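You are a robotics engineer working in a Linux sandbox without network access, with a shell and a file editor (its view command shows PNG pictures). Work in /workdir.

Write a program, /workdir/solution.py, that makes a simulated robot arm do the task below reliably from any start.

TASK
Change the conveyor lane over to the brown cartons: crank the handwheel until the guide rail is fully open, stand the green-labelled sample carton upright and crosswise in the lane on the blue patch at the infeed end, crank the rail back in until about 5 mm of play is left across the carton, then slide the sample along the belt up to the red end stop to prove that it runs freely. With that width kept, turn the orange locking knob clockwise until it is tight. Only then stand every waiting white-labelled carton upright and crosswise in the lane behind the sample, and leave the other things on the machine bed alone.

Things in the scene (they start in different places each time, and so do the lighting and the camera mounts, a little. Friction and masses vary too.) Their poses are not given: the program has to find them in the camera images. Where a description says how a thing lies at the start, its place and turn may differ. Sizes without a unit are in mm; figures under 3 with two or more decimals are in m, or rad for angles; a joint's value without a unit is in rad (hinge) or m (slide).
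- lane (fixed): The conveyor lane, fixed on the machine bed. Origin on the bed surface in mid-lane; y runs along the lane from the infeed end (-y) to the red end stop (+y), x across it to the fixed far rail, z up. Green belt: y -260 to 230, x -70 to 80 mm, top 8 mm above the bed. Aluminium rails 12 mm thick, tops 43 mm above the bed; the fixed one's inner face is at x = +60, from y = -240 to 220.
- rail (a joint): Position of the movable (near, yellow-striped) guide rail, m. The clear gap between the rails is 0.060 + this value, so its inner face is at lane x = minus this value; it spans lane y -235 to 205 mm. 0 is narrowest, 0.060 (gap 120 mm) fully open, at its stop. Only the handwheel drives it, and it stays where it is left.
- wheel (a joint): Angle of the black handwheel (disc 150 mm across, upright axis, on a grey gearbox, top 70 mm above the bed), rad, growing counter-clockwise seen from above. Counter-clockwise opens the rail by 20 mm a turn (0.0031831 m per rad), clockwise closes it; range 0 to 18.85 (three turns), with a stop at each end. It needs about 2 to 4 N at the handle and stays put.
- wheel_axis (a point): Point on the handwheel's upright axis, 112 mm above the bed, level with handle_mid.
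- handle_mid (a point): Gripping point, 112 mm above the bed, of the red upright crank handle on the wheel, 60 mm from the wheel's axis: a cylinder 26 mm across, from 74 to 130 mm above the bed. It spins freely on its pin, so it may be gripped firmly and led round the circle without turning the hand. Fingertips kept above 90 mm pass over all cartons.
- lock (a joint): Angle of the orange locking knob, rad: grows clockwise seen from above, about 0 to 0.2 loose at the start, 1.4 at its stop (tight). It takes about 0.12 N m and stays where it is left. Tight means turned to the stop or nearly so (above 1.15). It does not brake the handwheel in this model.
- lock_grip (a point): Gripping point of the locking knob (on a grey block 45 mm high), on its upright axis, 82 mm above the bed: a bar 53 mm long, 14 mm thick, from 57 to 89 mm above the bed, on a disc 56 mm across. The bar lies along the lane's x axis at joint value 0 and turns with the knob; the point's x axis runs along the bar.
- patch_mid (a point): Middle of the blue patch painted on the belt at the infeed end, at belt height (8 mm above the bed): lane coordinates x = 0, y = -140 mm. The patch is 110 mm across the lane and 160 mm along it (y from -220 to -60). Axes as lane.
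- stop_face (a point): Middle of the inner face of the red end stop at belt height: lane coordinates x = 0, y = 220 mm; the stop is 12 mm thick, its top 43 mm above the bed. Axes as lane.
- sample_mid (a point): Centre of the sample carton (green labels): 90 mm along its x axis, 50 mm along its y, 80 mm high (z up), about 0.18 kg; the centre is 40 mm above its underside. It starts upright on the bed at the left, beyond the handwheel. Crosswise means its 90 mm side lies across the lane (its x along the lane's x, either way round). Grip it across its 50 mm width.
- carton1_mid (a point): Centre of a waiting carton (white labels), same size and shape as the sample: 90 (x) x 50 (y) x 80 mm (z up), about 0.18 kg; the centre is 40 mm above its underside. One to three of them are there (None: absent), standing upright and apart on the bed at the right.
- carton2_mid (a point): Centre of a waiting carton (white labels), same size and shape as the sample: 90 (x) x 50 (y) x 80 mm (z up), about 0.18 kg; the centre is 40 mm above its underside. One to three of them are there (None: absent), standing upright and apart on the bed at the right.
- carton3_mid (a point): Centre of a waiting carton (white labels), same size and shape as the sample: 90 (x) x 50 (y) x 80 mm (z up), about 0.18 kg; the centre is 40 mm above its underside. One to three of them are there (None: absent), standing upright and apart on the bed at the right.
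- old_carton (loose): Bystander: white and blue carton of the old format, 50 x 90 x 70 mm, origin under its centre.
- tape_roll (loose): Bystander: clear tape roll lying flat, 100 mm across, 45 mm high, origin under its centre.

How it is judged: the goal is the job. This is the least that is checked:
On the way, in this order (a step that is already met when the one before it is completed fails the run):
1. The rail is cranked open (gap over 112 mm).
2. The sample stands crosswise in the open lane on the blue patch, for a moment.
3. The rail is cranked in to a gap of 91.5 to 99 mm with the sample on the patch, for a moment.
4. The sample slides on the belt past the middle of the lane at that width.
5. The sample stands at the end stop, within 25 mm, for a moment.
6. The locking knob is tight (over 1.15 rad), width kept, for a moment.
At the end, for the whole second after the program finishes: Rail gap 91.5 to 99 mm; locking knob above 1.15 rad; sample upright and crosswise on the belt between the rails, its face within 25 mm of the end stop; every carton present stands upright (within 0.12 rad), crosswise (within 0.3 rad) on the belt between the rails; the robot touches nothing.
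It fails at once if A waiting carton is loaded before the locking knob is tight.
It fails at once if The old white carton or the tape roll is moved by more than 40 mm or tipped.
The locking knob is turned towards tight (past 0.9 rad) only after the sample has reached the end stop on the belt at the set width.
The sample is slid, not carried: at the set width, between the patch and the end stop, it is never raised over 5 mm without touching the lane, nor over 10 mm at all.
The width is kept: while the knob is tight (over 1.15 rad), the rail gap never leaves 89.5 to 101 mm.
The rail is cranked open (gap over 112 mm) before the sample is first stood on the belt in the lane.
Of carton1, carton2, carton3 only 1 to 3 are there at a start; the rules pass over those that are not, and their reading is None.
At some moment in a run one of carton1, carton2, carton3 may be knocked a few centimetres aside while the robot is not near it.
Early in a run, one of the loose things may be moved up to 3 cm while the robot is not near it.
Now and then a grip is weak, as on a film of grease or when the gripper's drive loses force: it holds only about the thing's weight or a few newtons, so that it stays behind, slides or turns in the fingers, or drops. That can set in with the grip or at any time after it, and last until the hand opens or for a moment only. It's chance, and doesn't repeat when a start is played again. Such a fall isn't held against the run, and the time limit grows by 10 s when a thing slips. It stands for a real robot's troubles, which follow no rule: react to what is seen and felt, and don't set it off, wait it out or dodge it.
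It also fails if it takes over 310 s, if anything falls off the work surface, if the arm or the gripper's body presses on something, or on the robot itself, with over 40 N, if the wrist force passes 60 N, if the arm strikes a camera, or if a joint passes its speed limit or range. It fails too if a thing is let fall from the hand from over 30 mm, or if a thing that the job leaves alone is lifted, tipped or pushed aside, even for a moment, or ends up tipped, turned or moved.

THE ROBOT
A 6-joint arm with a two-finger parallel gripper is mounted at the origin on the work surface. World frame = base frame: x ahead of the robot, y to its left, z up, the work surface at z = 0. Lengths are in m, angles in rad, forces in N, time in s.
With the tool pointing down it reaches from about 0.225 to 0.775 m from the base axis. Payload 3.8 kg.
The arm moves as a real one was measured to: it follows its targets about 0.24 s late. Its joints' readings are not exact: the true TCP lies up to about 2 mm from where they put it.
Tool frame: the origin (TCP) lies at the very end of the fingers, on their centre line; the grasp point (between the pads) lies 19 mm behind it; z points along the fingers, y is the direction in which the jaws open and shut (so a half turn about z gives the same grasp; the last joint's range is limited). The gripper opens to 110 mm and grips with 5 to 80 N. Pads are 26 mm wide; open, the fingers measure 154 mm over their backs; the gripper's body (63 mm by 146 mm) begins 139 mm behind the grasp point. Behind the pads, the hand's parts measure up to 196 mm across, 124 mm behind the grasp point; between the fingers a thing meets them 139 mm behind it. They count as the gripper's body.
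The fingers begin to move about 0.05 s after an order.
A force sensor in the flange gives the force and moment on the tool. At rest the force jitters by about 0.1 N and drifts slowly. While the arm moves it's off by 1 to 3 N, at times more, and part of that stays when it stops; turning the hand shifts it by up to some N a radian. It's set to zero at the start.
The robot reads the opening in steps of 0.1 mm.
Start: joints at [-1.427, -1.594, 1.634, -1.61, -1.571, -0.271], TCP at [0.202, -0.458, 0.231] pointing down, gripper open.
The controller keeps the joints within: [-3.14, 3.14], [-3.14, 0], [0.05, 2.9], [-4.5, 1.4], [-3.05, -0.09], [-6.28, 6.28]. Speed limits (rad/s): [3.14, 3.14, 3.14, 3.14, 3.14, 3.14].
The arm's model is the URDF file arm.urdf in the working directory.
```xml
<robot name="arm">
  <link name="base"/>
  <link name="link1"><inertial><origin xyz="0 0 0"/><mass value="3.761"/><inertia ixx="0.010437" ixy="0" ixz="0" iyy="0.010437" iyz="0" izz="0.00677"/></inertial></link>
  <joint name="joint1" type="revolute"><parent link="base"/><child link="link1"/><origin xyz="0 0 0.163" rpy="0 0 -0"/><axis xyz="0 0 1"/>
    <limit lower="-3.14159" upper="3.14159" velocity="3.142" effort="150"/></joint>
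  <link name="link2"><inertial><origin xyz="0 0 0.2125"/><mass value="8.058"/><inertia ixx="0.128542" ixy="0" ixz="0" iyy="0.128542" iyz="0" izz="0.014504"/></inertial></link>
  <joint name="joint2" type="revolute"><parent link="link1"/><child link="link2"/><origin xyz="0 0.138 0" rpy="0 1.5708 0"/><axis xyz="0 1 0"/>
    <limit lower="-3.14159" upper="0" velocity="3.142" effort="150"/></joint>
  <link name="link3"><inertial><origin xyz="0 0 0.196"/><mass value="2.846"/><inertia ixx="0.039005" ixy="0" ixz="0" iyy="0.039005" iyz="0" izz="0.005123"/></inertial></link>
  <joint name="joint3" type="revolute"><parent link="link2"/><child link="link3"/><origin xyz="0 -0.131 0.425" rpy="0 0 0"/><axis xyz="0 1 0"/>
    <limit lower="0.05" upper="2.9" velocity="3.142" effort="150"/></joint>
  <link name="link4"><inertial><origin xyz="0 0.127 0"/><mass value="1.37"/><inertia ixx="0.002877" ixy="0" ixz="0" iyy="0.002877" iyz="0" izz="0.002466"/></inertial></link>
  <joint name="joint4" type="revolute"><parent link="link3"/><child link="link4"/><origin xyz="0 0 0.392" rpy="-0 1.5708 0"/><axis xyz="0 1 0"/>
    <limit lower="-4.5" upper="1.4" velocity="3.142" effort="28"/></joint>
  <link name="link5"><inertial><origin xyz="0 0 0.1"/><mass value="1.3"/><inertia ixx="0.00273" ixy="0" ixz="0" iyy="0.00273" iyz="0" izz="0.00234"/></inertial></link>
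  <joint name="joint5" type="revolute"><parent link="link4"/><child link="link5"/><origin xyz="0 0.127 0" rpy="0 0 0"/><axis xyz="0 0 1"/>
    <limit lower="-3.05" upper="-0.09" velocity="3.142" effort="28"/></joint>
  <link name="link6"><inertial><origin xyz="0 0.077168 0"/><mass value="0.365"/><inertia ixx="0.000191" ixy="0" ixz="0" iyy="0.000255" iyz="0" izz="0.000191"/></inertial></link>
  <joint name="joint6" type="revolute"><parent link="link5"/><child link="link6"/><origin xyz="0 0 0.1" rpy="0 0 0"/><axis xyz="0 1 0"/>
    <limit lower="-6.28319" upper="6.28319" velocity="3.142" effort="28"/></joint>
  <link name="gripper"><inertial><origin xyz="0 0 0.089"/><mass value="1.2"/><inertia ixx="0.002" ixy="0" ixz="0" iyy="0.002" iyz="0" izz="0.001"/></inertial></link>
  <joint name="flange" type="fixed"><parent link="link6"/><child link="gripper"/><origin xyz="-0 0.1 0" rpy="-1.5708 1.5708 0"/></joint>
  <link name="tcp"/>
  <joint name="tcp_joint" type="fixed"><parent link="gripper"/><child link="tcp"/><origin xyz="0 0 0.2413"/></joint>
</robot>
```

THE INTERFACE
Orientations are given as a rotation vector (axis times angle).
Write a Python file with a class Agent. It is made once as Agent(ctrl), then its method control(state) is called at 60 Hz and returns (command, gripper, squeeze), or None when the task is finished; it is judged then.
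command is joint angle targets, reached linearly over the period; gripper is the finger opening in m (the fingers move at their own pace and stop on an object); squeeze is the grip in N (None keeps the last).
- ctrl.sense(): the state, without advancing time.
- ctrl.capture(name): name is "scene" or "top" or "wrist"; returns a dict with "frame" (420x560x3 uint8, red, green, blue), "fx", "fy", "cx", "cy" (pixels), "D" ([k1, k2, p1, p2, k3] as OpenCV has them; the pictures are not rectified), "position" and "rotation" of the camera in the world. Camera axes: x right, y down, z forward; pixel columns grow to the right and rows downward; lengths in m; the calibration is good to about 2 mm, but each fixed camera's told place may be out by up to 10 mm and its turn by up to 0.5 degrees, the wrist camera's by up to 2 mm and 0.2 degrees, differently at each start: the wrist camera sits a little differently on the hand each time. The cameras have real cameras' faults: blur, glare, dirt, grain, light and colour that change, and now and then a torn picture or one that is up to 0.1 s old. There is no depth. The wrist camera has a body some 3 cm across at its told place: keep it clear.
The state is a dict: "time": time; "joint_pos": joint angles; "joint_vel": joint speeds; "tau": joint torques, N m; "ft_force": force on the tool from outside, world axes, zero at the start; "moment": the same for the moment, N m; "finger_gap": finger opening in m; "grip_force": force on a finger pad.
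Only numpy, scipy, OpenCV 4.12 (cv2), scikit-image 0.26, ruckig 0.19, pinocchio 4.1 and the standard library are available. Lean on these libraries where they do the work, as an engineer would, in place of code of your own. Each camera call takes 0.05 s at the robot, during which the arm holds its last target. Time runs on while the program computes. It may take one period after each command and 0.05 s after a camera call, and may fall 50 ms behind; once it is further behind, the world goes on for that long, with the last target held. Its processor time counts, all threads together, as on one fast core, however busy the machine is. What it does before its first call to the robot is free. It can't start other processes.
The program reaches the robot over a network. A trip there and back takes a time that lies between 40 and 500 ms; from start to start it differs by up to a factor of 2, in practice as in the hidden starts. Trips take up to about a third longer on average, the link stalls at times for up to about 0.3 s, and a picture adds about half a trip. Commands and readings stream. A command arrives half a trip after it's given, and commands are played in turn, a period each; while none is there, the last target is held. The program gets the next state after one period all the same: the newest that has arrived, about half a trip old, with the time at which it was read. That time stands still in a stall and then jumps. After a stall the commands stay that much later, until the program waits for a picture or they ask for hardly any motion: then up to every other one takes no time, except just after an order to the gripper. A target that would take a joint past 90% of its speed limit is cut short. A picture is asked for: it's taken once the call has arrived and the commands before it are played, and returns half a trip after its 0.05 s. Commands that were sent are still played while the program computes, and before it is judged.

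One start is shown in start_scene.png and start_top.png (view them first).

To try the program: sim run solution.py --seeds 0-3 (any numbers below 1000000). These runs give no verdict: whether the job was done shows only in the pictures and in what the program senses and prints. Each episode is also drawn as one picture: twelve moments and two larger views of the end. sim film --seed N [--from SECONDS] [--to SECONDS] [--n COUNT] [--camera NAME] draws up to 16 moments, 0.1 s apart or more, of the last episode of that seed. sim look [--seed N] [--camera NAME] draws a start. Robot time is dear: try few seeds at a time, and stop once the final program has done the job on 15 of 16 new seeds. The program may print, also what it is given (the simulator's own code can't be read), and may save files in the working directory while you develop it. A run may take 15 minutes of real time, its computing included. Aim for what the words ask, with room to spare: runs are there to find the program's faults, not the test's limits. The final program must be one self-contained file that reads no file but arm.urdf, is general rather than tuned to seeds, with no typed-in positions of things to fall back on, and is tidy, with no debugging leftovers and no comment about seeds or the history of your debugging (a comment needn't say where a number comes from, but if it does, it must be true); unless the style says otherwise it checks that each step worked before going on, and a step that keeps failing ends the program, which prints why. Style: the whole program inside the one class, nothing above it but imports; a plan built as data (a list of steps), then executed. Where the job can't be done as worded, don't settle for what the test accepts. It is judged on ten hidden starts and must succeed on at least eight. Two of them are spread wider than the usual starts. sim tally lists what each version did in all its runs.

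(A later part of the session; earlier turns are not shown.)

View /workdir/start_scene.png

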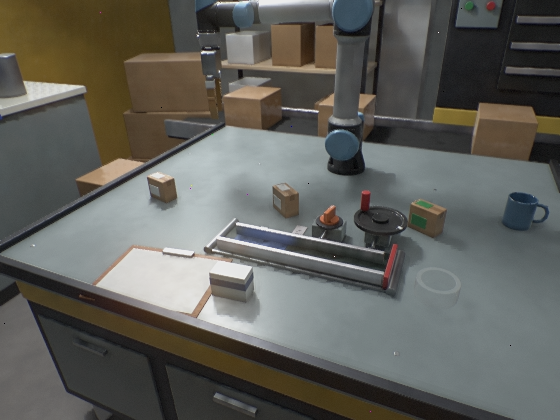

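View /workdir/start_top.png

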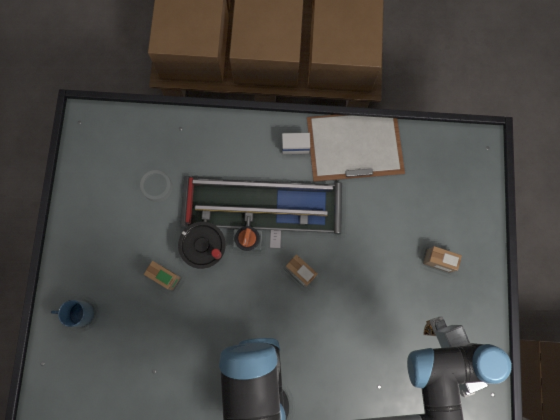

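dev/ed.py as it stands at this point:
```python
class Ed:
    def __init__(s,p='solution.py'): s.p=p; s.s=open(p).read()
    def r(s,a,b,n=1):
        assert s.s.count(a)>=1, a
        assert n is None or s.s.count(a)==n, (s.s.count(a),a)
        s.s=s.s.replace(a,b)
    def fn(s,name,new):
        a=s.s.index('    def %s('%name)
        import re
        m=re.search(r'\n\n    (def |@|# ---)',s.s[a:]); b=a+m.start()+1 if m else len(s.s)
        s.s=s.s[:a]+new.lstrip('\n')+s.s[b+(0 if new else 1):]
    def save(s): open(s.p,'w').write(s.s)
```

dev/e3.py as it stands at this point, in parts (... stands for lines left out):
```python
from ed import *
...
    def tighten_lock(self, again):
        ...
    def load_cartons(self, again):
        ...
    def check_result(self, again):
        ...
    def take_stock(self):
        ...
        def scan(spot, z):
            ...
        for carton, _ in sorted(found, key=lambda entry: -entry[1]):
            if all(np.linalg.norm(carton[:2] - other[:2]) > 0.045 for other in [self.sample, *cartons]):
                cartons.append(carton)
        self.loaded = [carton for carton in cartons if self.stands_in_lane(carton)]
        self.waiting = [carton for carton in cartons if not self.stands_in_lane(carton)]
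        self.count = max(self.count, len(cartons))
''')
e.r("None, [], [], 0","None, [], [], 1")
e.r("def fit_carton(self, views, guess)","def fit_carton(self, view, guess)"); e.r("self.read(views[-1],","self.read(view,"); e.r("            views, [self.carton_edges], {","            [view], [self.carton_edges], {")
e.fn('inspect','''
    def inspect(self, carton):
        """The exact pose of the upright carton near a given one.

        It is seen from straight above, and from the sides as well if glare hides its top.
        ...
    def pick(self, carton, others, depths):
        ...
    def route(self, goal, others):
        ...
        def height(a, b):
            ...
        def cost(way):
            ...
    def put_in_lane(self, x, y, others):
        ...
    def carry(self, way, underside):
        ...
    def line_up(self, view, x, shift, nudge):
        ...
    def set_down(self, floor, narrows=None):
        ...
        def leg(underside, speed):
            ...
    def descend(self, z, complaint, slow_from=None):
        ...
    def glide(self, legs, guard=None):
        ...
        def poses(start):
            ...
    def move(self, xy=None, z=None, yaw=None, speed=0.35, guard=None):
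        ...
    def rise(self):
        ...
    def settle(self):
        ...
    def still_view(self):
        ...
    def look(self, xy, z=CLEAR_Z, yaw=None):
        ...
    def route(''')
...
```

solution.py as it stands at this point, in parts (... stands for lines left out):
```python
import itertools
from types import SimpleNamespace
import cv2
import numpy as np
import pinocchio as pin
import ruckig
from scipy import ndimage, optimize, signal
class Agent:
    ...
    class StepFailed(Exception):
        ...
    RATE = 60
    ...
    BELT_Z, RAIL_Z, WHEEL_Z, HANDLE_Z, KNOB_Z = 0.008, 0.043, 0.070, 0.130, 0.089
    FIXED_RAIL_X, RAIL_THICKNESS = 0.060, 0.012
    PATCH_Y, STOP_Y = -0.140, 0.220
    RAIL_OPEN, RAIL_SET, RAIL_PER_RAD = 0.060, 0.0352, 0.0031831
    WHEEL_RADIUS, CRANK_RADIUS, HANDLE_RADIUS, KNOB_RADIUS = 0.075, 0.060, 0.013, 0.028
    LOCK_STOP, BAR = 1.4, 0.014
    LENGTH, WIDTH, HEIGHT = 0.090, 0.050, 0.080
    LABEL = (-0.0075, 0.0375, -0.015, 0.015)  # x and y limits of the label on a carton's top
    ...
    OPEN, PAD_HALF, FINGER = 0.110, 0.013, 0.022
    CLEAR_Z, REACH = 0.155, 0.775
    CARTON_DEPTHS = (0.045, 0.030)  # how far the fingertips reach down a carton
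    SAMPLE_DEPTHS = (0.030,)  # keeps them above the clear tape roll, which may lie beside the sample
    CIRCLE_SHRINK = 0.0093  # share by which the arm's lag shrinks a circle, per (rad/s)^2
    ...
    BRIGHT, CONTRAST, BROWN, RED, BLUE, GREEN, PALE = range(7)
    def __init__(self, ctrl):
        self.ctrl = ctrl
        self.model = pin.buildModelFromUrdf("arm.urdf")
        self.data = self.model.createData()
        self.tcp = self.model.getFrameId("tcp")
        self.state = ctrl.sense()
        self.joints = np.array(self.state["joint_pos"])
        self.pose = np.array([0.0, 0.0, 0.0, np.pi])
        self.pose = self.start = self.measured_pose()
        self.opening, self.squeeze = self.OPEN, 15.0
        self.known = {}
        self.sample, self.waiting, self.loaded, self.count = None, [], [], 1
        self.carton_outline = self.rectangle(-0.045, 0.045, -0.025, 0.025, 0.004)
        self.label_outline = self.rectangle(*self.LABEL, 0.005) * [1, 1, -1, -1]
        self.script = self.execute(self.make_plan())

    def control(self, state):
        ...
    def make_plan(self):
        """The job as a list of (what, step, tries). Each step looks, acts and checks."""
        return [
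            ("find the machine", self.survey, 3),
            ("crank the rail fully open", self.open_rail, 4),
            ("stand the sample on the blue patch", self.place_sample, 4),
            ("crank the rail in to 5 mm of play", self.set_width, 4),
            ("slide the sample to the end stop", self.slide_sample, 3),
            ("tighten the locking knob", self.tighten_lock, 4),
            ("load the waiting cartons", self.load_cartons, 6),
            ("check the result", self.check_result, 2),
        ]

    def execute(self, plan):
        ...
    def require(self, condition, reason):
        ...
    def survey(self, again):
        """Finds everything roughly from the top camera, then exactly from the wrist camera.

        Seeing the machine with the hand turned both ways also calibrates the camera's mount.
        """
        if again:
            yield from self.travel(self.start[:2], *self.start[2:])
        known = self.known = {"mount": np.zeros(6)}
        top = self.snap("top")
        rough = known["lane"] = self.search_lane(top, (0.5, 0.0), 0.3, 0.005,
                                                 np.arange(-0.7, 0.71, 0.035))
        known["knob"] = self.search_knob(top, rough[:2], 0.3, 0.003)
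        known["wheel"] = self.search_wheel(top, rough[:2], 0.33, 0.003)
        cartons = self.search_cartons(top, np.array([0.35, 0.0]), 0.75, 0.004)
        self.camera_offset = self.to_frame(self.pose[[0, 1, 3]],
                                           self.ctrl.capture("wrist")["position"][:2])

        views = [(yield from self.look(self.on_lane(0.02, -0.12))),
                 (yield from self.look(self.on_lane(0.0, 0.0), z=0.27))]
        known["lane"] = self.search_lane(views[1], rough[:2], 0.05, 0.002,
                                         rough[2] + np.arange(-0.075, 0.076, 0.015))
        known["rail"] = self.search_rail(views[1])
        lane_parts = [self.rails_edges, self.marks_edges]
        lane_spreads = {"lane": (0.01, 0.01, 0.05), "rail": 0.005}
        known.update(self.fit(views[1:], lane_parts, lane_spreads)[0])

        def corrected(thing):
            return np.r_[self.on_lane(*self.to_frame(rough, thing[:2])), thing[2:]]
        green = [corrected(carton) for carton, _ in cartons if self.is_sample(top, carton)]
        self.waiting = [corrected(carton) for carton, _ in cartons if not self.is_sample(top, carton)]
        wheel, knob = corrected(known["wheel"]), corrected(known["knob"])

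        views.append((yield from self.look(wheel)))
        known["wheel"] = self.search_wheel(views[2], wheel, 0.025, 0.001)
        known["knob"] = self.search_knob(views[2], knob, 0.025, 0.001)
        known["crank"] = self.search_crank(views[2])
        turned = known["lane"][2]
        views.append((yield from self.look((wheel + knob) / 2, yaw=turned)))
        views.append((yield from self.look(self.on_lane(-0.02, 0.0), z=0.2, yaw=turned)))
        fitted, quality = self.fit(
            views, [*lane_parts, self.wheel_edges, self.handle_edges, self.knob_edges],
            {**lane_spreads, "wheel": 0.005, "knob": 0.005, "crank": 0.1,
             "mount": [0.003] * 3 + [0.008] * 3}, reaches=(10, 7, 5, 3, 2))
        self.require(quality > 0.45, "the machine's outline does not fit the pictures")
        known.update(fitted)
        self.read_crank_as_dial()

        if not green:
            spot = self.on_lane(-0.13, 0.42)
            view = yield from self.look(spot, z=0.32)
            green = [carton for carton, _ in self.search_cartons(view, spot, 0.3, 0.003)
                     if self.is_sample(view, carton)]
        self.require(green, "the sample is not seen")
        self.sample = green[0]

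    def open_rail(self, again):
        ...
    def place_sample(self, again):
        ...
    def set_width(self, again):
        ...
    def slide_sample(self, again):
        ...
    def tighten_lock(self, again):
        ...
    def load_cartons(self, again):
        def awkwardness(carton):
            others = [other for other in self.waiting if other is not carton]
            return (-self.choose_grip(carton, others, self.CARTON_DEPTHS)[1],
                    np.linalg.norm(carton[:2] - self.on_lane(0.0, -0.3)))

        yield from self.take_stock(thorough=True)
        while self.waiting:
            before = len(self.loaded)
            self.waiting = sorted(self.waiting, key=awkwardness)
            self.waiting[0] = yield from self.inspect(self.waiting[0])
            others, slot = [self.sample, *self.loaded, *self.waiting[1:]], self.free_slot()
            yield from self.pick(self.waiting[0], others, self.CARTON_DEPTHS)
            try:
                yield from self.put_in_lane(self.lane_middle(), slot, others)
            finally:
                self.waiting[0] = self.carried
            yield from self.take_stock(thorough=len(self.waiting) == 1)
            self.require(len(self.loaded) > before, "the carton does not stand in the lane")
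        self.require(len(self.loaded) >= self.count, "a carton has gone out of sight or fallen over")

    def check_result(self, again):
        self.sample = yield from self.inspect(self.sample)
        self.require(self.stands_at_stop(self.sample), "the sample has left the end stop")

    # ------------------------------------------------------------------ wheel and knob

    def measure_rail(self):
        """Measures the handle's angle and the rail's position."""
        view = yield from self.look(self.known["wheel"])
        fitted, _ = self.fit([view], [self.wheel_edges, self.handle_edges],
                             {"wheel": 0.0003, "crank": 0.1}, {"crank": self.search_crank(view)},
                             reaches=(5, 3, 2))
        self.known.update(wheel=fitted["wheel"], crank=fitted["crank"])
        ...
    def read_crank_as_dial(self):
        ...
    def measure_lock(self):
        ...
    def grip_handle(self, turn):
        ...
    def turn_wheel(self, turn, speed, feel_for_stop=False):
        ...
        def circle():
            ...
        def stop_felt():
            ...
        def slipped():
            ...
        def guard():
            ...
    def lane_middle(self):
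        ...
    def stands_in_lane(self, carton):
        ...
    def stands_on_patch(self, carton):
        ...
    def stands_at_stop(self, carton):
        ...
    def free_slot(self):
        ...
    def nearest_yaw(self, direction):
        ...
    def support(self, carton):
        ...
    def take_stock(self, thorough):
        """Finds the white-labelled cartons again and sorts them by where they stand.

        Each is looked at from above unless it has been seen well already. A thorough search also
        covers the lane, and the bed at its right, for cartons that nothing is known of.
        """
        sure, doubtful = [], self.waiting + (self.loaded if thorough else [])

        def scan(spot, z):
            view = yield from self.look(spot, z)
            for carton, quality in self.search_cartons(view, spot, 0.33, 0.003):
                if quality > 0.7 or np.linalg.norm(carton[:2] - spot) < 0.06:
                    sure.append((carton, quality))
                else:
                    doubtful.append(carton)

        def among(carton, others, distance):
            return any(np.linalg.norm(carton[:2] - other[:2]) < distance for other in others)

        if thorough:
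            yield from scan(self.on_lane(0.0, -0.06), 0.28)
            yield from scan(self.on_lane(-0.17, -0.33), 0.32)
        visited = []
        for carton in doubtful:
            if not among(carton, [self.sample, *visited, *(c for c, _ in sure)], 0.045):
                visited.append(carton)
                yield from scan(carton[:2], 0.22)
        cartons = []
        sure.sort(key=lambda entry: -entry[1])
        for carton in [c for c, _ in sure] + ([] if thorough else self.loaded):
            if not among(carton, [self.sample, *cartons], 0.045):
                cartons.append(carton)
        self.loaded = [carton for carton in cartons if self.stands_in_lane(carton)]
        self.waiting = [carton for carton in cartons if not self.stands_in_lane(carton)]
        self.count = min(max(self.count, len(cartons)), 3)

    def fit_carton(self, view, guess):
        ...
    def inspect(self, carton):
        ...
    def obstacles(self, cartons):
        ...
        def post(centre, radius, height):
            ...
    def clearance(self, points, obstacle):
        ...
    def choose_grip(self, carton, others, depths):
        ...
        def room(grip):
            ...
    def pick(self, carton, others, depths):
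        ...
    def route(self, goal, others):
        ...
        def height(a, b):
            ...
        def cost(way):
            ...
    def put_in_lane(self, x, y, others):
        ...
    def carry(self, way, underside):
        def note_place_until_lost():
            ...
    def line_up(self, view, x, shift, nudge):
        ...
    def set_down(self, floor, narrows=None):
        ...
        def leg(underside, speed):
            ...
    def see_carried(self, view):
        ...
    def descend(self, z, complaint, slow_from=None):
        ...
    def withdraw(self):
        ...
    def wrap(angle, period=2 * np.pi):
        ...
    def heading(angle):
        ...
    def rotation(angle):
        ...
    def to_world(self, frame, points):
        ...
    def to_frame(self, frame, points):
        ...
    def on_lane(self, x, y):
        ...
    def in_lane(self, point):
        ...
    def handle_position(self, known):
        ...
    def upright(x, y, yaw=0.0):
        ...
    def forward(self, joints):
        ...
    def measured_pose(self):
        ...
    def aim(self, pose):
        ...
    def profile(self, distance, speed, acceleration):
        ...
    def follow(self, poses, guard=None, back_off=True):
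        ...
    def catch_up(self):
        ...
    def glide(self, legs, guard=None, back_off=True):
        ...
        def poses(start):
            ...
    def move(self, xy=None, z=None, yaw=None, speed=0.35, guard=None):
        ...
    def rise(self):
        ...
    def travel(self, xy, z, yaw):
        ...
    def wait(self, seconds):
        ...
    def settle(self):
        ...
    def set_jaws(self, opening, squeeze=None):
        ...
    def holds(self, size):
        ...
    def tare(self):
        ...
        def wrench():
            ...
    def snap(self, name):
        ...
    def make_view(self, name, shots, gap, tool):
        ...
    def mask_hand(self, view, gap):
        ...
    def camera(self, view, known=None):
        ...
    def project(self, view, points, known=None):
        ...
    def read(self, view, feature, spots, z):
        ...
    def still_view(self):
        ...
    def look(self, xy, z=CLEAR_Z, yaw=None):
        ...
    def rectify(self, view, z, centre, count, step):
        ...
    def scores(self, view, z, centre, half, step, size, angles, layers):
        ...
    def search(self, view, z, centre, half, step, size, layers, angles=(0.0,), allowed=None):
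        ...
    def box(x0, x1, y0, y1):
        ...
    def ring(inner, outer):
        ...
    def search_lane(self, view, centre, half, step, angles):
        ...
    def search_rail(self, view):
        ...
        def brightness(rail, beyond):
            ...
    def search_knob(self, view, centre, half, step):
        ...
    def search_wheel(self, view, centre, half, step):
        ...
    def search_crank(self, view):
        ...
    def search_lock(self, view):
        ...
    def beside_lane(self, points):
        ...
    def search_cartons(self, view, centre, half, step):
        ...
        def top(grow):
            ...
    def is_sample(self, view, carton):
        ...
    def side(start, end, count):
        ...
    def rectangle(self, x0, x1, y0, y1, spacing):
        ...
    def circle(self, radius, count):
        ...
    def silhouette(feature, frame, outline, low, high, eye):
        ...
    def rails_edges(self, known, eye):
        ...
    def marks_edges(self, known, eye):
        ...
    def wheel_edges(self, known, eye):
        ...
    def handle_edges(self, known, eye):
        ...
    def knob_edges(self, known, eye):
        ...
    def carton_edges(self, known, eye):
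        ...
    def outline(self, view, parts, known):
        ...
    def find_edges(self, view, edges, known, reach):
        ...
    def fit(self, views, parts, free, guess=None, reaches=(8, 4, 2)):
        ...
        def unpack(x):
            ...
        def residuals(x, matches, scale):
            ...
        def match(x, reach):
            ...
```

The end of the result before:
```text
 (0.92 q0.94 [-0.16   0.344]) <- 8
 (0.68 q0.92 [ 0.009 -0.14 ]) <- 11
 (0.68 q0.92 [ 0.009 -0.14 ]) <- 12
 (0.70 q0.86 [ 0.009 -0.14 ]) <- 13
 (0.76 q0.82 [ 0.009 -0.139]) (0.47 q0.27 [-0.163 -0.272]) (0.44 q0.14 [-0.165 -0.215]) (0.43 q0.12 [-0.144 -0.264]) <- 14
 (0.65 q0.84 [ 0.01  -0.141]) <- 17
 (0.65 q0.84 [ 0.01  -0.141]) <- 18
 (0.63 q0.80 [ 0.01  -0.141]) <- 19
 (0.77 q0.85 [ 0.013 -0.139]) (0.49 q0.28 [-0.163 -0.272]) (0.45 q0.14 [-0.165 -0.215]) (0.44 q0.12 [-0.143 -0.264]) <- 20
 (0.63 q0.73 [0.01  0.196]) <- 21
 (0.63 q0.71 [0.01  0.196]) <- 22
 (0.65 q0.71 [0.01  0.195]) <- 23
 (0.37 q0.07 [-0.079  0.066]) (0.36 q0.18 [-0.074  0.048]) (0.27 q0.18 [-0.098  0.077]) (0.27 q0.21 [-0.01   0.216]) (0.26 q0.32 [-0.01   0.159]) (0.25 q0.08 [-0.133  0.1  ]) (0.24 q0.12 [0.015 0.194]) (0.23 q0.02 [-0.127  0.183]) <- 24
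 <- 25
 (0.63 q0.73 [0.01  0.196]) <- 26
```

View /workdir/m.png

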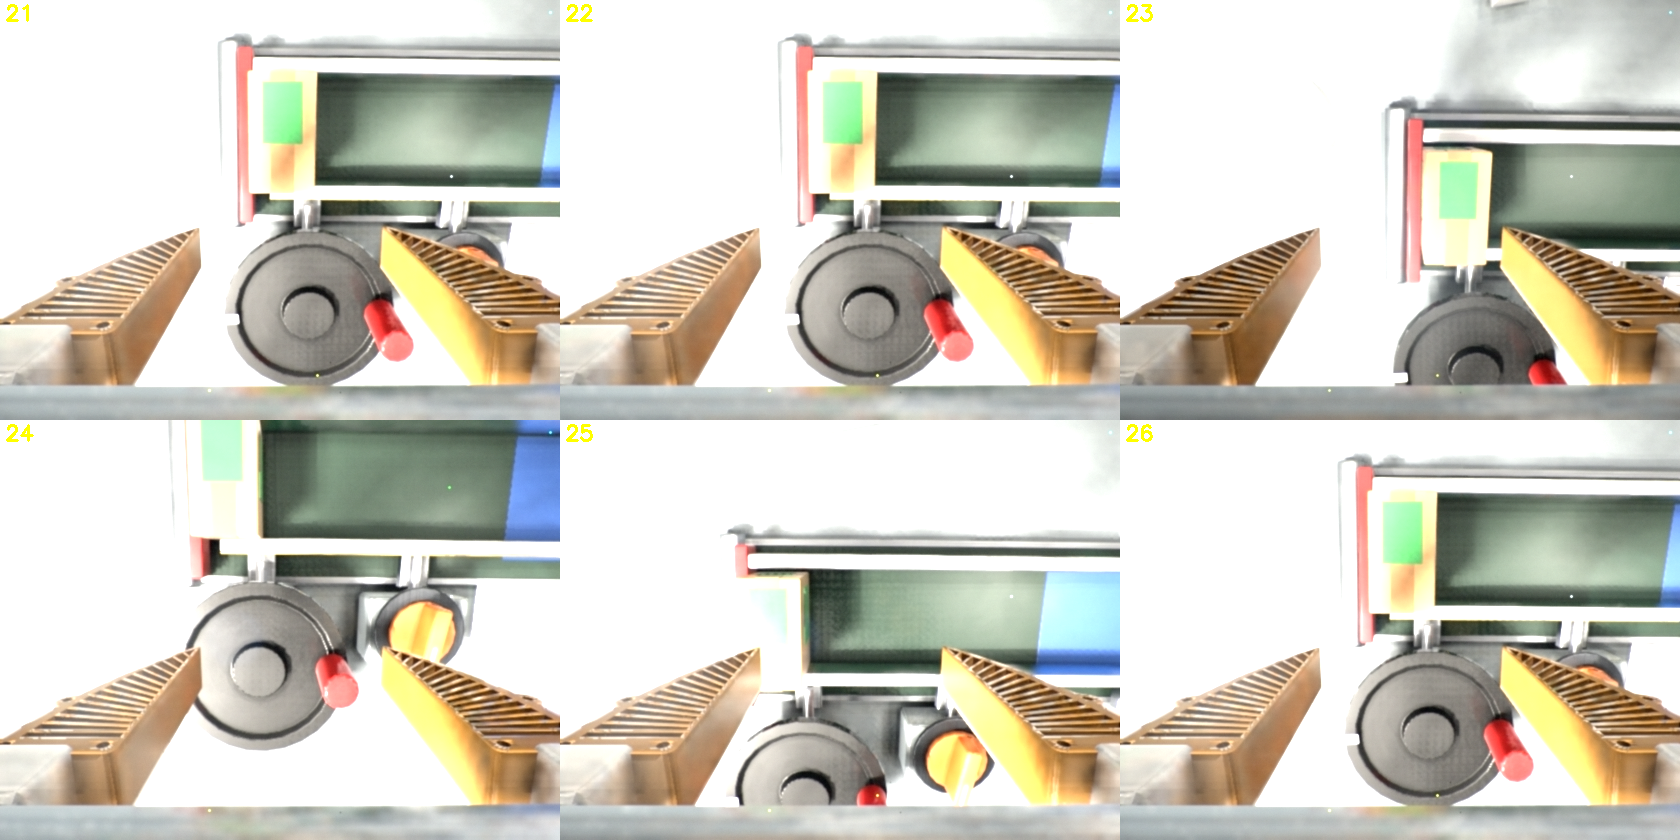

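```bash
cd /workdir; cat > dev/e9.py <<'E'
from ed import *
e=Ed()
e.fn('inspect','''
    def find(self, carton):
        """The exact pose of the upright carton near a given one, or None.

        It is seen from straight above, or from one side after another if glare hides its top.
        """
        sides, recentred = [(0, 0), (0, 0.09), (0, -0.09), (-0.09, 0), (0.04, 0)], False
        while sides:
            yaw = self.nearest_yaw(carton[2])
            view = yield from self.look(carton[:2] + self.rotation(yaw) @ sides[0], yaw=yaw)
            seen = [found for found, _ in self.search_cartons(view, carton[:2], 0.07, 0.002)]
            if not seen:
                sides.pop(0)
                continue
            found = min(seen, key=lambda other: np.linalg.norm(other[:2] - carton[:2]))
            if recentred or np.linalg.norm(found[:2] - carton[:2]) < 0.02:
                return found
            carton, recentred = found, True
        return None

    def inspect(self, carton):
        found = yield from self.find(carton)
        self.require(found is not None, "no upright carton is seen where it should be")
        return found
''')
e.r('''        sure, doubtful = [], self.waiting + (self.loaded if thorough else [])
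''','''        remembered = self.waiting + (self.loaded if thorough else [])
        sure, doubtful = [], list(remembered)
''')
e.r('''        cartons = []
        sure.sort''','''        for carton in remembered:
            if not among(carton, [c for c, _ in sure], 0.07):
                found = yield from self.find(carton)
                sure += [] if found is None else [(found, 1.0)]
        cartons = []
        sure.sort''')
e.r('''        self.require(len(self.loaded) >= self.count, "a carton has gone out of sight or fallen over")
''','')
e.fn('check_result','''
    def check_result(self, again):
        if again:
            yield from self.load_cartons(again)
        self.require(len(self.loaded) >= self.count, "a carton is out of sight or has fallen over")
        self.sample = yield from self.inspect(self.sample)
        self.require(self.stands_at_stop(self.sample), "the sample has left the end stop")
''')
e.r('''        wheel, knob = corrected''','''        self.count = min(max(len(self.waiting), 1), 3)
        wheel, knob = corrected''')
e.r("None, [], [], 1","None, [], [], 0")
e.save()
E
python dev/e9.py; sed -n 1,760p solution.py
```

```text
import itertools
from types import SimpleNamespace

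import cv2
import numpy as np
import pinocchio as pin
import ruckig
from scipy import ndimage, optimize, signal


class Agent:
    """Changes the conveyor lane over to the brown cartons.

    The hand always points down; its pose is (x, y, z, yaw) of the TCP, yaw being the heading
    of the tool's x axis. Whatever takes robot time is a generator that yields once a period.
    """

    class StepFailed(Exception):
        """A step's check did not pass; the message says why."""

    RATE = 60

    # The machine and the cartons, m and rad.
    BELT_Z, RAIL_Z, WHEEL_Z, HANDLE_Z, KNOB_Z = 0.008, 0.043, 0.070, 0.130, 0.089
    FIXED_RAIL_X, RAIL_THICKNESS = 0.060, 0.012
    PATCH_Y, STOP_Y = -0.140, 0.220
    RAIL_OPEN, RAIL_SET, RAIL_PER_RAD = 0.060, 0.0352, 0.0031831
    WHEEL_RADIUS, CRANK_RADIUS, HANDLE_RADIUS, KNOB_RADIUS = 0.075, 0.060, 0.013, 0.028
    LOCK_STOP, BAR = 1.4, 0.014
    LENGTH, WIDTH, HEIGHT = 0.090, 0.050, 0.080
    LABEL = (-0.0075, 0.0375, -0.015, 0.015)  # x and y limits of the label on a carton's top

    # The hand.
    OPEN, PAD_HALF, FINGER = 0.110, 0.013, 0.022
    CLEAR_Z, REACH = 0.155, 0.775
    CARTON_DEPTHS = (0.045, 0.030)  # how far the fingertips reach down a carton
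    SAMPLE_DEPTHS = (0.030,)  # keeps them above the clear tape roll, which may lie beside the sample
    CIRCLE_SHRINK = 0.0093  # share by which the arm's lag shrinks a circle, per (rad/s)^2

    # The feature maps of a picture.
    BRIGHT, CONTRAST, BROWN, RED, BLUE, GREEN, PALE = range(7)

    def __init__(self, ctrl):
        self.ctrl = ctrl
        self.model = pin.buildModelFromUrdf("arm.urdf")
        self.data = self.model.createData()
        self.tcp = self.model.getFrameId("tcp")
        self.state = ctrl.sense()
        self.joints = np.array(self.state["joint_pos"])
        self.pose = np.array([0.0, 0.0, 0.0, np.pi])
        self.pose = self.start = self.measured_pose()
        self.opening, self.squeeze = self.OPEN, 15.0
        self.known = {}
        self.sample, self.waiting, self.loaded, self.count = None, [], [], 0
        self.carton_outline = self.rectangle(-0.045, 0.045, -0.025, 0.025, 0.004)
        self.label_outline = self.rectangle(*self.LABEL, 0.005) * [1, 1, -1, -1]
        self.script = self.execute(self.make_plan())

    def control(self, state):
        self.state = state
        if next(self.script, "finished") == "finished":
            return None
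        return self.joints, self.opening, self.squeeze

    # ------------------------------------------------------------------ the plan

    def make_plan(self):
        """The job as a list of (what, step, tries). Each step looks, acts and checks."""
        return [
            ("find the machine", self.survey, 3),
            ("crank the rail fully open", self.open_rail, 4),
            ("stand the sample on the blue patch", self.place_sample, 4),
            ("crank the rail in to 5 mm of play", self.set_width, 4),
            ("slide the sample to the end stop", self.slide_sample, 3),
            ("tighten the locking knob", self.tighten_lock, 4),
            ("load the waiting cartons", self.load_cartons, 6),
            ("check the result", self.check_result, 2),
        ]

    def execute(self, plan):
        for what, step, tries in plan:
            for attempt in range(1, tries + 1):
                try:
                    yield from step(again=attempt > 1)
                    break
                except self.StepFailed as reason:
                    print(f"{self.state['time']:.0f} s: {what}, try {attempt}: {reason}")
                    yield from self.withdraw()
            else:
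                print(f"Stopped: could not {what} in {tries} tries.")
                return
        print(f"Changeover done, {len(self.loaded)} carton(s) loaded behind the sample.")

    def require(self, condition, reason):
        if not condition:
            raise self.StepFailed(reason)

    # ------------------------------------------------------------------ steps

    def survey(self, again):
        """Finds everything roughly from the top camera, then exactly from the wrist camera.

        Seeing the machine with the hand turned both ways also calibrates the camera's mount.
        """
        if again:
            yield from self.travel(self.start[:2], *self.start[2:])
        known = self.known = {"mount": np.zeros(6)}
        top = self.snap("top")
        rough = known["lane"] = self.search_lane(top, (0.5, 0.0), 0.3, 0.005,
                                                 np.arange(-0.7, 0.71, 0.035))
        known["knob"] = self.search_knob(top, rough[:2], 0.3, 0.003)
        known["wheel"] = self.search_wheel(top, rough[:2], 0.33, 0.003)
        cartons = self.search_cartons(top, np.array([0.35, 0.0]), 0.75, 0.004)
        self.camera_offset = self.to_frame(self.pose[[0, 1, 3]],
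                                           self.ctrl.capture("wrist")["position"][:2])

        views = [(yield from self.look(self.on_lane(0.02, -0.12))),
                 (yield from self.look(self.on_lane(0.0, 0.0), z=0.27))]
        known["lane"] = self.search_lane(views[1], rough[:2], 0.05, 0.002,
                                         rough[2] + np.arange(-0.075, 0.076, 0.015))
        known["rail"] = self.search_rail(views[1])
        lane_parts = [self.rails_edges, self.marks_edges]
        lane_spreads = {"lane": (0.01, 0.01, 0.05), "rail": 0.005}
        known.update(self.fit(views[1:], lane_parts, lane_spreads)[0])

        def corrected(thing):
            return np.r_[self.on_lane(*self.to_frame(rough, thing[:2])), thing[2:]]
        green = [corrected(carton) for carton, _ in cartons if self.is_sample(top, carton)]
        self.waiting = [corrected(carton) for carton, _ in cartons if not self.is_sample(top, carton)]
        self.count = min(max(len(self.waiting), 1), 3)
        wheel, knob = corrected(known["wheel"]), corrected(known["knob"])

        views.append((yield from self.look(wheel)))
        known["wheel"] = self.search_wheel(views[2], wheel, 0.025, 0.001)
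        known["knob"] = self.search_knob(views[2], knob, 0.025, 0.001)
        known["crank"] = self.search_crank(views[2])
        turned = known["lane"][2]
        views.append((yield from self.look((wheel + knob) / 2, yaw=turned)))
        views.append((yield from self.look(self.on_lane(-0.02, 0.0), z=0.2, yaw=turned)))
        fitted, quality = self.fit(
            views, [*lane_parts, self.wheel_edges, self.handle_edges, self.knob_edges],
            {**lane_spreads, "wheel": 0.005, "knob": 0.005, "crank": 0.1,
             "mount": [0.003] * 3 + [0.008] * 3}, reaches=(10, 7, 5, 3, 2))
        self.require(quality > 0.45, "the machine's outline does not fit the pictures")
        known.update(fitted)
        self.read_crank_as_dial()

        if not green:
            spot = self.on_lane(-0.13, 0.42)
            view = yield from self.look(spot, z=0.32)
            green = [carton for carton, _ in self.search_cartons(view, spot, 0.3, 0.003)
                     if self.is_sample(view, carton)]
        self.require(green, "the sample is not seen")
        self.sample = green[0]

    def open_rail(self, again):
        if again:
            yield from self.measure_rail()
        remaining = (self.RAIL_OPEN - self.known["rail"][0]) / self.RAIL_PER_RAD
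        yield from self.grip_handle(remaining)
        yield from self.turn_wheel(max(remaining - 0.15, 0.0), 1.5)
        yield from self.turn_wheel(0.3, 0.12, feel_for_stop=True)
        yield from self.withdraw()
        yield from self.measure_rail()
        gap = self.FIXED_RAIL_X + self.known["rail"][0]
        self.require(gap > 0.1195, f"the gap is only {1000 * gap:.1f} mm")

    def place_sample(self, again):
        self.sample = yield from self.inspect(self.sample)
        if not self.stands_on_patch(self.sample):
            yield from self.pick(self.sample, self.waiting, self.SAMPLE_DEPTHS)
            try:
                yield from self.put_in_lane(0.009, self.PATCH_Y, self.waiting)
            finally:
                self.sample = self.carried
            self.sample = yield from self.inspect(self.sample)
        self.require(self.stands_on_patch(self.sample), "the sample is not crosswise on the patch")

    def set_width(self, again):
        if again:
            yield from self.measure_rail()
        turn = (self.RAIL_SET - self.known["rail"][0]) / self.RAIL_PER_RAD
        yield from self.grip_handle(turn)
        yield from self.turn_wheel(turn, 1.4)
        yield from self.withdraw()
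        yield from self.measure_rail()
        play = self.FIXED_RAIL_X + self.known["rail"][0] - self.LENGTH
        self.require(abs(self.known["rail"][0] - self.RAIL_SET) <= 0.0007,
                     f"the play is {1000 * play:.1f} mm")

    def slide_sample(self, again):
        """Pushes low down with the edges of both fingers, so that only the rails guide the sample."""
        self.sample = yield from self.inspect(self.sample)
        self.require(self.stands_in_lane(self.sample), "the sample is not crosswise in the lane")
        x, behind = self.lane_middle(), self.WIDTH / 2 + self.PAD_HALF
        start, end = self.in_lane(self.sample)[1] - behind, self.STOP_Y - self.WIDTH / 2 - behind
        self.opening = 0.030
        yield from self.travel(self.on_lane(x, start - 0.012), self.CLEAR_Z,
                               self.known["lane"][2] + 1.5 * np.pi)
        yield from self.descend(self.BELT_Z + 0.009, "the fingers met something behind the sample",
                                slow_from=self.BELT_Z + self.HEIGHT + 0.008)
        felt = yield from self.tare()
        along = self.heading(self.known["lane"][2] + np.pi / 2)
        jammed = yield from self.move(self.on_lane(x, end - 0.003), speed=0.055,
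                                      guard=lambda: np.linalg.norm(felt()[:3]) > 15)
        if not jammed:
            felt = yield from self.tare()
            yield from self.move(self.on_lane(x, end + 0.003), speed=0.0025,
                                 guard=lambda: -felt()[:2] @ along > 4)
        self.sample[:2] = self.pose[:2] + behind * along
        yield from self.move(self.pose[:2] - 0.008 * along)
        self.require(not jammed, "the sample does not run freely")
        self.sample = yield from self.inspect(self.sample)
        self.require(self.stands_at_stop(self.sample), "the sample is not at the end stop")

    def tighten_lock(self, again):
        angle = yield from self.measure_lock()
        if not again:
            angle = np.clip(angle, 0.0, 0.2)
        self.opening = 0.044
        yield from self.travel(self.known["knob"], self.CLEAR_Z, self.known["lane"][2] + np.pi - angle)
        yield from self.descend(0.064, "the fingers met the knob", slow_from=self.KNOB_Z + 0.008)
        yield from self.set_jaws(0.0, 25.0)
        self.require(self.holds(self.BAR), "the knob's bar is not between the fingers")
        tight = self.pose[3] - (self.LOCK_STOP - angle)
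        felt = yield from self.tare()
        at_stop = yield from self.move(yaw=min(tight + 0.06, self.pose[3]), speed=0.15,
                                       guard=lambda: felt()[5] > 0.7)
        if not at_stop:
            felt = yield from self.tare()
            at_stop = yield from self.move(yaw=tight - 0.25, speed=0.025,
                                           guard=lambda: felt()[5] > 0.22)
        turned = self.known["lane"][2] + np.pi - self.pose[3]
        felt_tight = at_stop and self.holds(self.BAR) and abs(turned - self.LOCK_STOP) < 0.15
        yield from self.withdraw()
        angle = yield from self.measure_lock()
        self.require(felt_tight or angle > self.LOCK_STOP - 0.08,
                     f"the knob is at {angle:.2f} rad, not tight")

    def load_cartons(self, again):
        def awkwardness(carton):
            others = [other for other in self.waiting if other is not carton]
            return (-self.choose_grip(carton, others, self.CARTON_DEPTHS)[1],
                    np.linalg.norm(carton[:2] - self.on_lane(0.0, -0.3)))

        yield from self.take_stock(thorough=True)
        while self.waiting:
            before = len(self.loaded)
            self.waiting = sorted(self.waiting, key=awkwardness)
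            self.waiting[0] = yield from self.inspect(self.waiting[0])
            others, slot = [self.sample, *self.loaded, *self.waiting[1:]], self.free_slot()
            yield from self.pick(self.waiting[0], others, self.CARTON_DEPTHS)
            try:
                yield from self.put_in_lane(self.lane_middle(), slot, others)
            finally:
                self.waiting[0] = self.carried
            yield from self.take_stock(thorough=len(self.waiting) == 1)
            self.require(len(self.loaded) > before, "the carton does not stand in the lane")

    def check_result(self, again):
        if again:
            yield from self.load_cartons(again)
        self.require(len(self.loaded) >= self.count, "a carton is out of sight or has fallen over")
        self.sample = yield from self.inspect(self.sample)
        self.require(self.stands_at_stop(self.sample), "the sample has left the end stop")

    # ------------------------------------------------------------------ wheel and knob

    def measure_rail(self):
        """Measures the handle's angle and the rail's position."""
        view = yield from self.look(self.known["wheel"])
        fitted, _ = self.fit([view], [self.wheel_edges, self.handle_edges],
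                             {"wheel": 0.0003, "crank": 0.1}, {"crank": self.search_crank(view)},
                             reaches=(5, 3, 2))
        self.known.update(wheel=fitted["wheel"], crank=fitted["crank"])
        view = yield from self.look(self.on_lane(0.0, 0.06))
        fitted, _ = self.fit([view], [self.rails_edges], {"lane": (0.001, 0.001, 0.002), "rail": 0.005},
                             {"rail": self.search_rail(view)}, reaches=(5, 3, 2))
        self.known["rail"] = fitted["rail"]
        self.read_crank_as_dial()

    def read_crank_as_dial(self):
        """Sharpens the rail's position as seen: the handle points along the lane's x every 20 mm."""
        known = self.known
        seen = known["rail"] / self.RAIL_PER_RAD
        correction = self.wrap(known["crank"] - known["lane"][2] - seen) * self.RAIL_PER_RAD
        self.require(abs(correction[0]) < 0.004, "the rail and the crank do not agree")
        known["rail"] = known["rail"] + correction

    def measure_lock(self):
        view = yield from self.look(self.known["knob"], yaw=self.pose[3])
        fitted, _ = self.fit([view], [self.knob_edges], {"knob": 0.001}, reaches=(4, 2))
        self.known["knob"] = fitted["knob"]
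        return self.search_lock(view)

    def grip_handle(self, turn):
        """Grips the handle so that the pads will push it squarely at the end of the turn."""
        yaw = self.nearest_yaw(self.known["crank"][0] + turn)
< truncated lines 299-454 >
...         post(known["knob"], self.KNOB_RADIUS + 0.002, self.KNOB_Z),
                (np.r_[known["knob"], known["lane"][2]], (0.04, 0.045), 0.0, 0.046),
                *[(carton, (self.LENGTH / 2, self.WIDTH / 2), 0.0,
                   self.support(carton) + self.HEIGHT) for carton in cartons]]

    def clearance(self, points, obstacle):
        frame, half, rounding, _ = obstacle
        beyond = abs(self.to_frame(frame, points)) - half
        distances = np.linalg.norm(np.maximum(beyond, 0), axis=1) + np.minimum(beyond.max(axis=1), 0)
        return distances.min() - rounding

    def choose_grip(self, carton, others, depths):
        """A grip (fingertip height, shift along the carton, opening) and its room, up to 4 mm."""
        top = self.support(carton) + self.HEIGHT

        def room(grip):
            z, shift, opening = grip
            half = opening / 2 + self.FINGER
            hand = self.rectangle(shift - self.PAD_HALF, shift + self.PAD_HALF, -half, half, 0.004)
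            points = self.to_world(carton, hand[:, :2])
            return min(0.004, *(self.clearance(points, obstacle)
                                for obstacle in self.obstacles(others) if obstacle[3] > z - 0.003))
        grip = max(((top - depth, shift, opening) for shift in (0, 0.01, -0.01, 0.02, -0.02)
                    for depth in depths for opening in (0.068, 0.058)), key=room)
        return grip, room(grip)

    def pick(self, carton, others, depths):
        """Grips a carton across its width and notes how it sits: (offset, hang, turn)."""
        hand = np.r_[carton[:2], self.nearest_yaw(carton[2])]
        (z, shift, self.opening), _ = self.choose_grip(hand, others, depths)
        yield from self.travel(self.to_world(hand, [shift, 0.0]), self.CLEAR_Z, hand[2])
        yield from self.descend(z, "the fingers met something beside the carton",
                                slow_from=self.support(carton) + self.HEIGHT + 0.008)
        yield from self.set_jaws(0.0, 15.0)
        self.require(self.holds(self.WIDTH), "the carton is not between the fingers")
        self.grip = np.array([-shift, z - self.support(carton), carton[2] - hand[2]])
        self.carried = carton

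    def route(self, goal, others):
        """Waypoints and underside height for the carried carton.

        The way is as low as can be and comes in over an end of the lane, lined up with it, so
        that a carton that drops has not far to fall and lands on the bed or between the rails.
        """
        start, obstacles = self.pose[[0, 1, 3]], self.obstacles(others)
        outline = self.rectangle(-0.045, 0.045, -0.03, 0.03, 0.015)[:, :2] + [self.grip[0], 0]

        def height(a, b):
            frames = np.linspace(a, b, 2 + int(np.linalg.norm((b - a) * [1, 1, 0.05]) / 0.015))
            points = np.vstack([self.to_world(frame, outline) for frame in frames])
            return max([0.0, *(o[3] for o in obstacles if self.clearance(points, o) < 0.012)])

        def cost(way):
            legs = list(itertools.pairwise([start, *way]))
            heights = [height(a, b) for a, b in legs]
            return (max(*heights, self.RAIL_Z), len(way) == 1 and not self.support(start),
                    max(heights[:-1], default=0),
                    sum(np.linalg.norm((b - a) * [1, 1, 0.1]) for a, b in legs))

        end = np.sign(self.in_lane(start)[1])
        entries = [np.r_[self.on_lane(self.in_lane(goal)[0], end * y), goal[2]] for y in (0.28, 0.325)]
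        detours = [np.r_[self.on_lane(x, end * y), yaw] for x in (-0.22, -0.15, 0.0)
                   for y in (0.28, 0.34, 0.42) for yaw in (start[2], goal[2])]
        ways = [[goal], *([entry, goal] for entry in entries),
                *([detour, entries[1], goal] for detour in detours)]
        way = min(ways, key=cost)
        return way, cost(way)[0] + 0.016

    def put_in_lane(self, x, y, others):
        """Carries the gripped carton to lane position (x, y) and stands it crosswise on the belt.

        A carton that has turned in the fingers, or will not go in, is put back where it stood.
        """
        home, yaw = self.pose[[0, 1, 3]], self.known["lane"][2] + np.pi
        way, height = self.route(np.r_[self.on_lane(x + self.grip[0], y), yaw], others)
        yield from self.carry([home], height)
        shift, slide, pitch = self.see_carried((yield from self.still_view()))
        if abs(shift) > 0.005 or slide > 0.009 or abs(pitch) > 0.06:
            yield from self.set_down(self.support(home))
            raise self.StepFailed("the carton slid in the fingers")
        yield from self.carry(way, height)
        for nudge in (0.0, 0.0015, -0.0015):
            view = yield from self.still_view()
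            shift, slide, pitch = self.see_carried(view)
            if abs(slide) > 0.006:
                self.grip[1] += slide
            if abs(pitch) > 0.08:
                break
            yield from self.line_up(view, x, shift, nudge)
            if (yield from self.set_down(self.BELT_Z, narrows=self.RAIL_Z)):
                return
            yield from self.carry([self.pose[[0, 1, 3]]], self.RAIL_Z + 0.012)
        height += 0.045 * abs(np.sin(pitch))
        yield from self.carry([self.pose[[0, 1, 3]]], height)
        yield from self.carry([*way[-2::-1], home], height)
        yield from self.set_down(self.support(home))
        raise self.StepFailed("the carton would not go between the rails")

    def carry(self, way, underside):
        def note_place_until_lost():
            self.carried = self.measured_pose()[[0, 1, 3]]
            return not self.holds(self.WIDTH)

        legs = [(np.r_[x, y, underside + self.grip[1], yaw], 0.2) for x, y, yaw in way]
        lost = yield from self.glide(legs, note_place_until_lost, back_off=False)
        self.require(not lost, "the carton slipped out of the fingers")

    def line_up(self, view, x, shift, nudge):
        """Brings the carton's underside over lane x, by the rails seen in the same picture."""
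        fitted, quality = self.fit([view], [self.rails_edges], {"lane": (0.001, 0.001, 0.002)},
                                   reaches=(4, 3, 2))
        lane = fitted["lane"] if quality > 0.5 else self.known["lane"]
        underside = self.to_world(self.pose[[0, 1, 3]], [self.grip[0] + shift, 0.0])
        error = x - self.to_frame(lane, underside)[0]
        step = error - np.clip(error, -0.0005, 0.0005) + nudge
        yield from self.move(self.pose[:2] + step * self.heading(lane[2]))

    def set_down(self, floor, narrows=None):
        """Lowers the carton until it stands and lets go. False if it caught on the narrows instead."""
        def leg(underside, speed):
            return np.r_[self.pose[:2], min(underside + self.grip[1], self.pose[2]), self.pose[3]], speed

        felt = yield from self.tare()
        legs = [leg(floor + 0.003, 0.04), leg(floor - 0.008, 0.008)]
        if narrows:
            legs = [leg(narrows + 0.004, 0.04), leg(narrows - 0.005, 0.012), *legs]
        yield from self.glide(legs, lambda: felt()[2] > 4.5)
        if narrows and self.pose[2] - self.grip[1] > narrows - 0.015:
            return False
        yield from self.withdraw()
        return True

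    def see_carried(self, view):
        """How the carton has moved in the fingers: (shift of its underside along the hand's x,
        slide downwards, pitch). All zero if the picture does not show it clearly."""
        hand, (offset, hang, turn) = self.pose[[0, 1, 3]], self.grip
        expected = np.r_[self.to_world(hand, [offset, 0.0]), hand[2] + turn]
        best, moved = 0.68, np.zeros(3)
        for slide, pitch in itertools.product((0, 0.012, 0.025), (0, 0.15, -0.15, 0.4, -0.4)):
            fitted, quality = self.fit(
                [view], [self.carton_edges],
                {"carton": (0.004, 0.004, 0.01), "base": 0.005, "pitch": 0.06},
                {"carton": expected, "base": self.pose[2:3] - hang - slide, "pitch": np.array([pitch])},
                reaches=(7, 4, 2))
            if quality > best:
                lean = fitted["pitch"][0]
                underside = self.to_world(fitted["carton"], [-np.sin(lean) * self.HEIGHT / 2, 0.0])
                best, moved = quality + 0.05, np.r_[self.to_frame(hand, underside)[0] - offset,
                                                    self.pose[2] - hang - fitted["base"], lean]
            if best > 0.8:
                break
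        return moved

    def descend(self, z, complaint, slow_from=None):
        """Lowers the open fingers round a thing, feeling for anything in their way."""
        yield from self.set_jaws(self.opening)
        felt = yield from self.tare()
        legs = [(np.r_[self.pose[:2], height, self.pose[3]], speed)
                for height, speed in ((slow_from, 0.25), (z, 0.06)) if height]
        blocked = yield from self.glide(legs, lambda: felt()[2] > 8)
        self.require(not blocked, complaint)

    def withdraw(self):
        """Lets go of whatever is gripped and rises clear of everything."""
        self.aim(self.measured_pose())
        if self.opening == 0.0:
            yield from self.set_jaws(min(max(self.state["finger_gap"] + 0.014, 0.04), self.OPEN))
        yield from self.rise()

    # ------------------------------------------------------------------ geometry

    @staticmethod
    def wrap(angle, period=2 * np.pi):
        return (angle + period / 2) % period - period / 2

    @staticmethod
    def heading(angle):
        return np.array([np.cos(angle), np.sin(angle)])

    @staticmethod
    def rotation(angle):
        return np.array([[np.cos(angle), -np.sin(angle)], [np.sin(angle), np.cos(angle)]])

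    def to_world(self, frame, points):
        """Points given in a planar frame (x, y, yaw)."""
        return np.asarray(points) @ self.rotation(frame[2]).T + frame[:2]

    def to_frame(self, frame, points):
        return (np.asarray(points) - frame[:2]) @ self.rotation(frame[2])

    def on_lane(self, x, y):
        return self.to_world(self.known["lane"], [x, y])

    def in_lane(self, point):
        return self.to_frame(self.known["lane"], point[:2])

    def handle_position(self, known):
        return known["wheel"] + self.CRANK_RADIUS * self.heading(known["crank"][0])

    @staticmethod
    def upright(x, y, yaw=0.0):
        return pin.SE3(pin.rpy.rpyToMatrix(0.0, 0.0, yaw), np.array([x, y, 0.0]))

    # ------------------------------------------------------------------ motion

    def forward(self, joints):
        pin.framesForwardKinematics(self.model, self.data, np.asarray(joints))
        return self.data.oMf[self.tcp].copy()

    def measured_pose(self):
        tool = self.forward(self.state["joint_pos"])
        yaw = np.arctan2(tool.rotation[1, 0], tool.rotation[0, 0])
        return np.r_[tool.translation, self.pose[3] + self.wrap(yaw - self.pose[3])]

    def aim(self, pose):
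        """Makes a hand pose the target."""
        goal = pin.SE3(pin.rpy.rpyToMatrix(np.pi, 0.0, pose[3]), np.array(pose[:3]))
        joints = self.joints.copy()
        for _ in range(10):
            error = pin.log6(self.forward(joints).actInv(goal)).vector
            if np.abs(error).max() < 1e-6:
                self.joints, self.pose = joints, np.array(pose)
                return
            jacobian = pin.computeFrameJacobian(self.model, self.data, joints, self.tcp)
            joints += np.linalg.solve(jacobian, error)
        raise self.StepFailed("a pose is out of the arm's reach")

    def profile(self, distance, speed, acceleration):
        """Position and speed, period by period, of a jerk-limited move from rest to rest."""
        order, trajectory = ruckig.InputParameter(1), ruckig.Trajectory(1)
        order.target_position = [distance]
        order.max_velocity, order.max_acceleration = [speed], [acceleration]
        order.max_jerk = [6 * acceleration]
        ruckig.Ruckig(1).calculate(order, trajectory)
        for tick in range(1, int(trajectory.duration * self.RATE) + 2):
            position, velocity, _ = trajectory.at_time(min(tick / self.RATE, trajectory.duration))
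            yield position[0], velocity[0]

    def follow(self, poses, guard=None, back_off=True):
        """Plays poses and lets the arm catch up. True if the guard stopped it on the way.

        The targets run ahead of the arm; backing off returns to where the guard tripped.
        """
        for pose in itertools.chain(poses, self.catch_up()):
            self.aim(pose)
            yield
            if guard and guard():
                if back_off:
                    self.aim(self.measured_pose())
                yield from self.wait(0.5)
                yield from self.settle()
                return True
        return False

    def catch_up(self):
        for _ in range(self.RATE):
            if np.abs((self.measured_pose() - self.pose) * [1, 1, 1, 0.1]).max() < 0.001:
                return
            yield self.pose

    def glide(self, legs, guard=None, back_off=True):
        """Goes straight from pose to pose; a leg is (pose, speed)."""
        def poses(start):
            for goal, speed in legs:
                change = goal - start
                length = max(np.linalg.norm(change[:3]), 0.2 * abs(change[3]), 1e-5)
                for distance, _ in self.profile(length, speed, 0.9):
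                    yield start + change * distance / length
                start = goal
        return (yield from self.follow(poses(self.pose), guard, back_off))

    def move(self, xy=None, z=None, yaw=None, speed=0.35, guard=None):
        """Straight move; what is not given stays as it is."""
        now = self.pose
        goal = np.r_[now[:2] if xy is None else xy, now[2] if z is None else z,
                     now[3] if yaw is None else yaw]
        return (yield from self.glide([(goal, speed)], guard))

    def rise(self):
        if self.pose[2] < self.CLEAR_Z - 0.001:
            yield from self.move(z=self.CLEAR_Z)

    def travel(self, xy, z, yaw):
        """Takes the empty hand to a place above everything on the bed."""
        yield from self.rise()
        yield from self.move(xy, z, yaw)

    def wait(self, seconds):
        for _ in range(round(seconds * self.RATE)):
            yield

    def settle(self):
        """Waits until the arm is at rest."""
        for _ in range(self.RATE):
            near = np.abs(self.state["joint_pos"] - self.joints).max() < 0.004
            if near and np.abs(self.state["joint_vel"]).max() < 0.005:
                return
            yield

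    def set_jaws(self, opening, squeeze=None):
        """Orders an opening and waits until the fingers are there or have stopped on something."""
        self.opening, self.squeeze = opening, squeeze or self.squeeze
        readings, start = [], self.state["time"]
        for _ in range(3 * self.RATE):
            yield
            now, gap = self.state["time"], self.state["finger_gap"]
            readings.append((now, gap))
```

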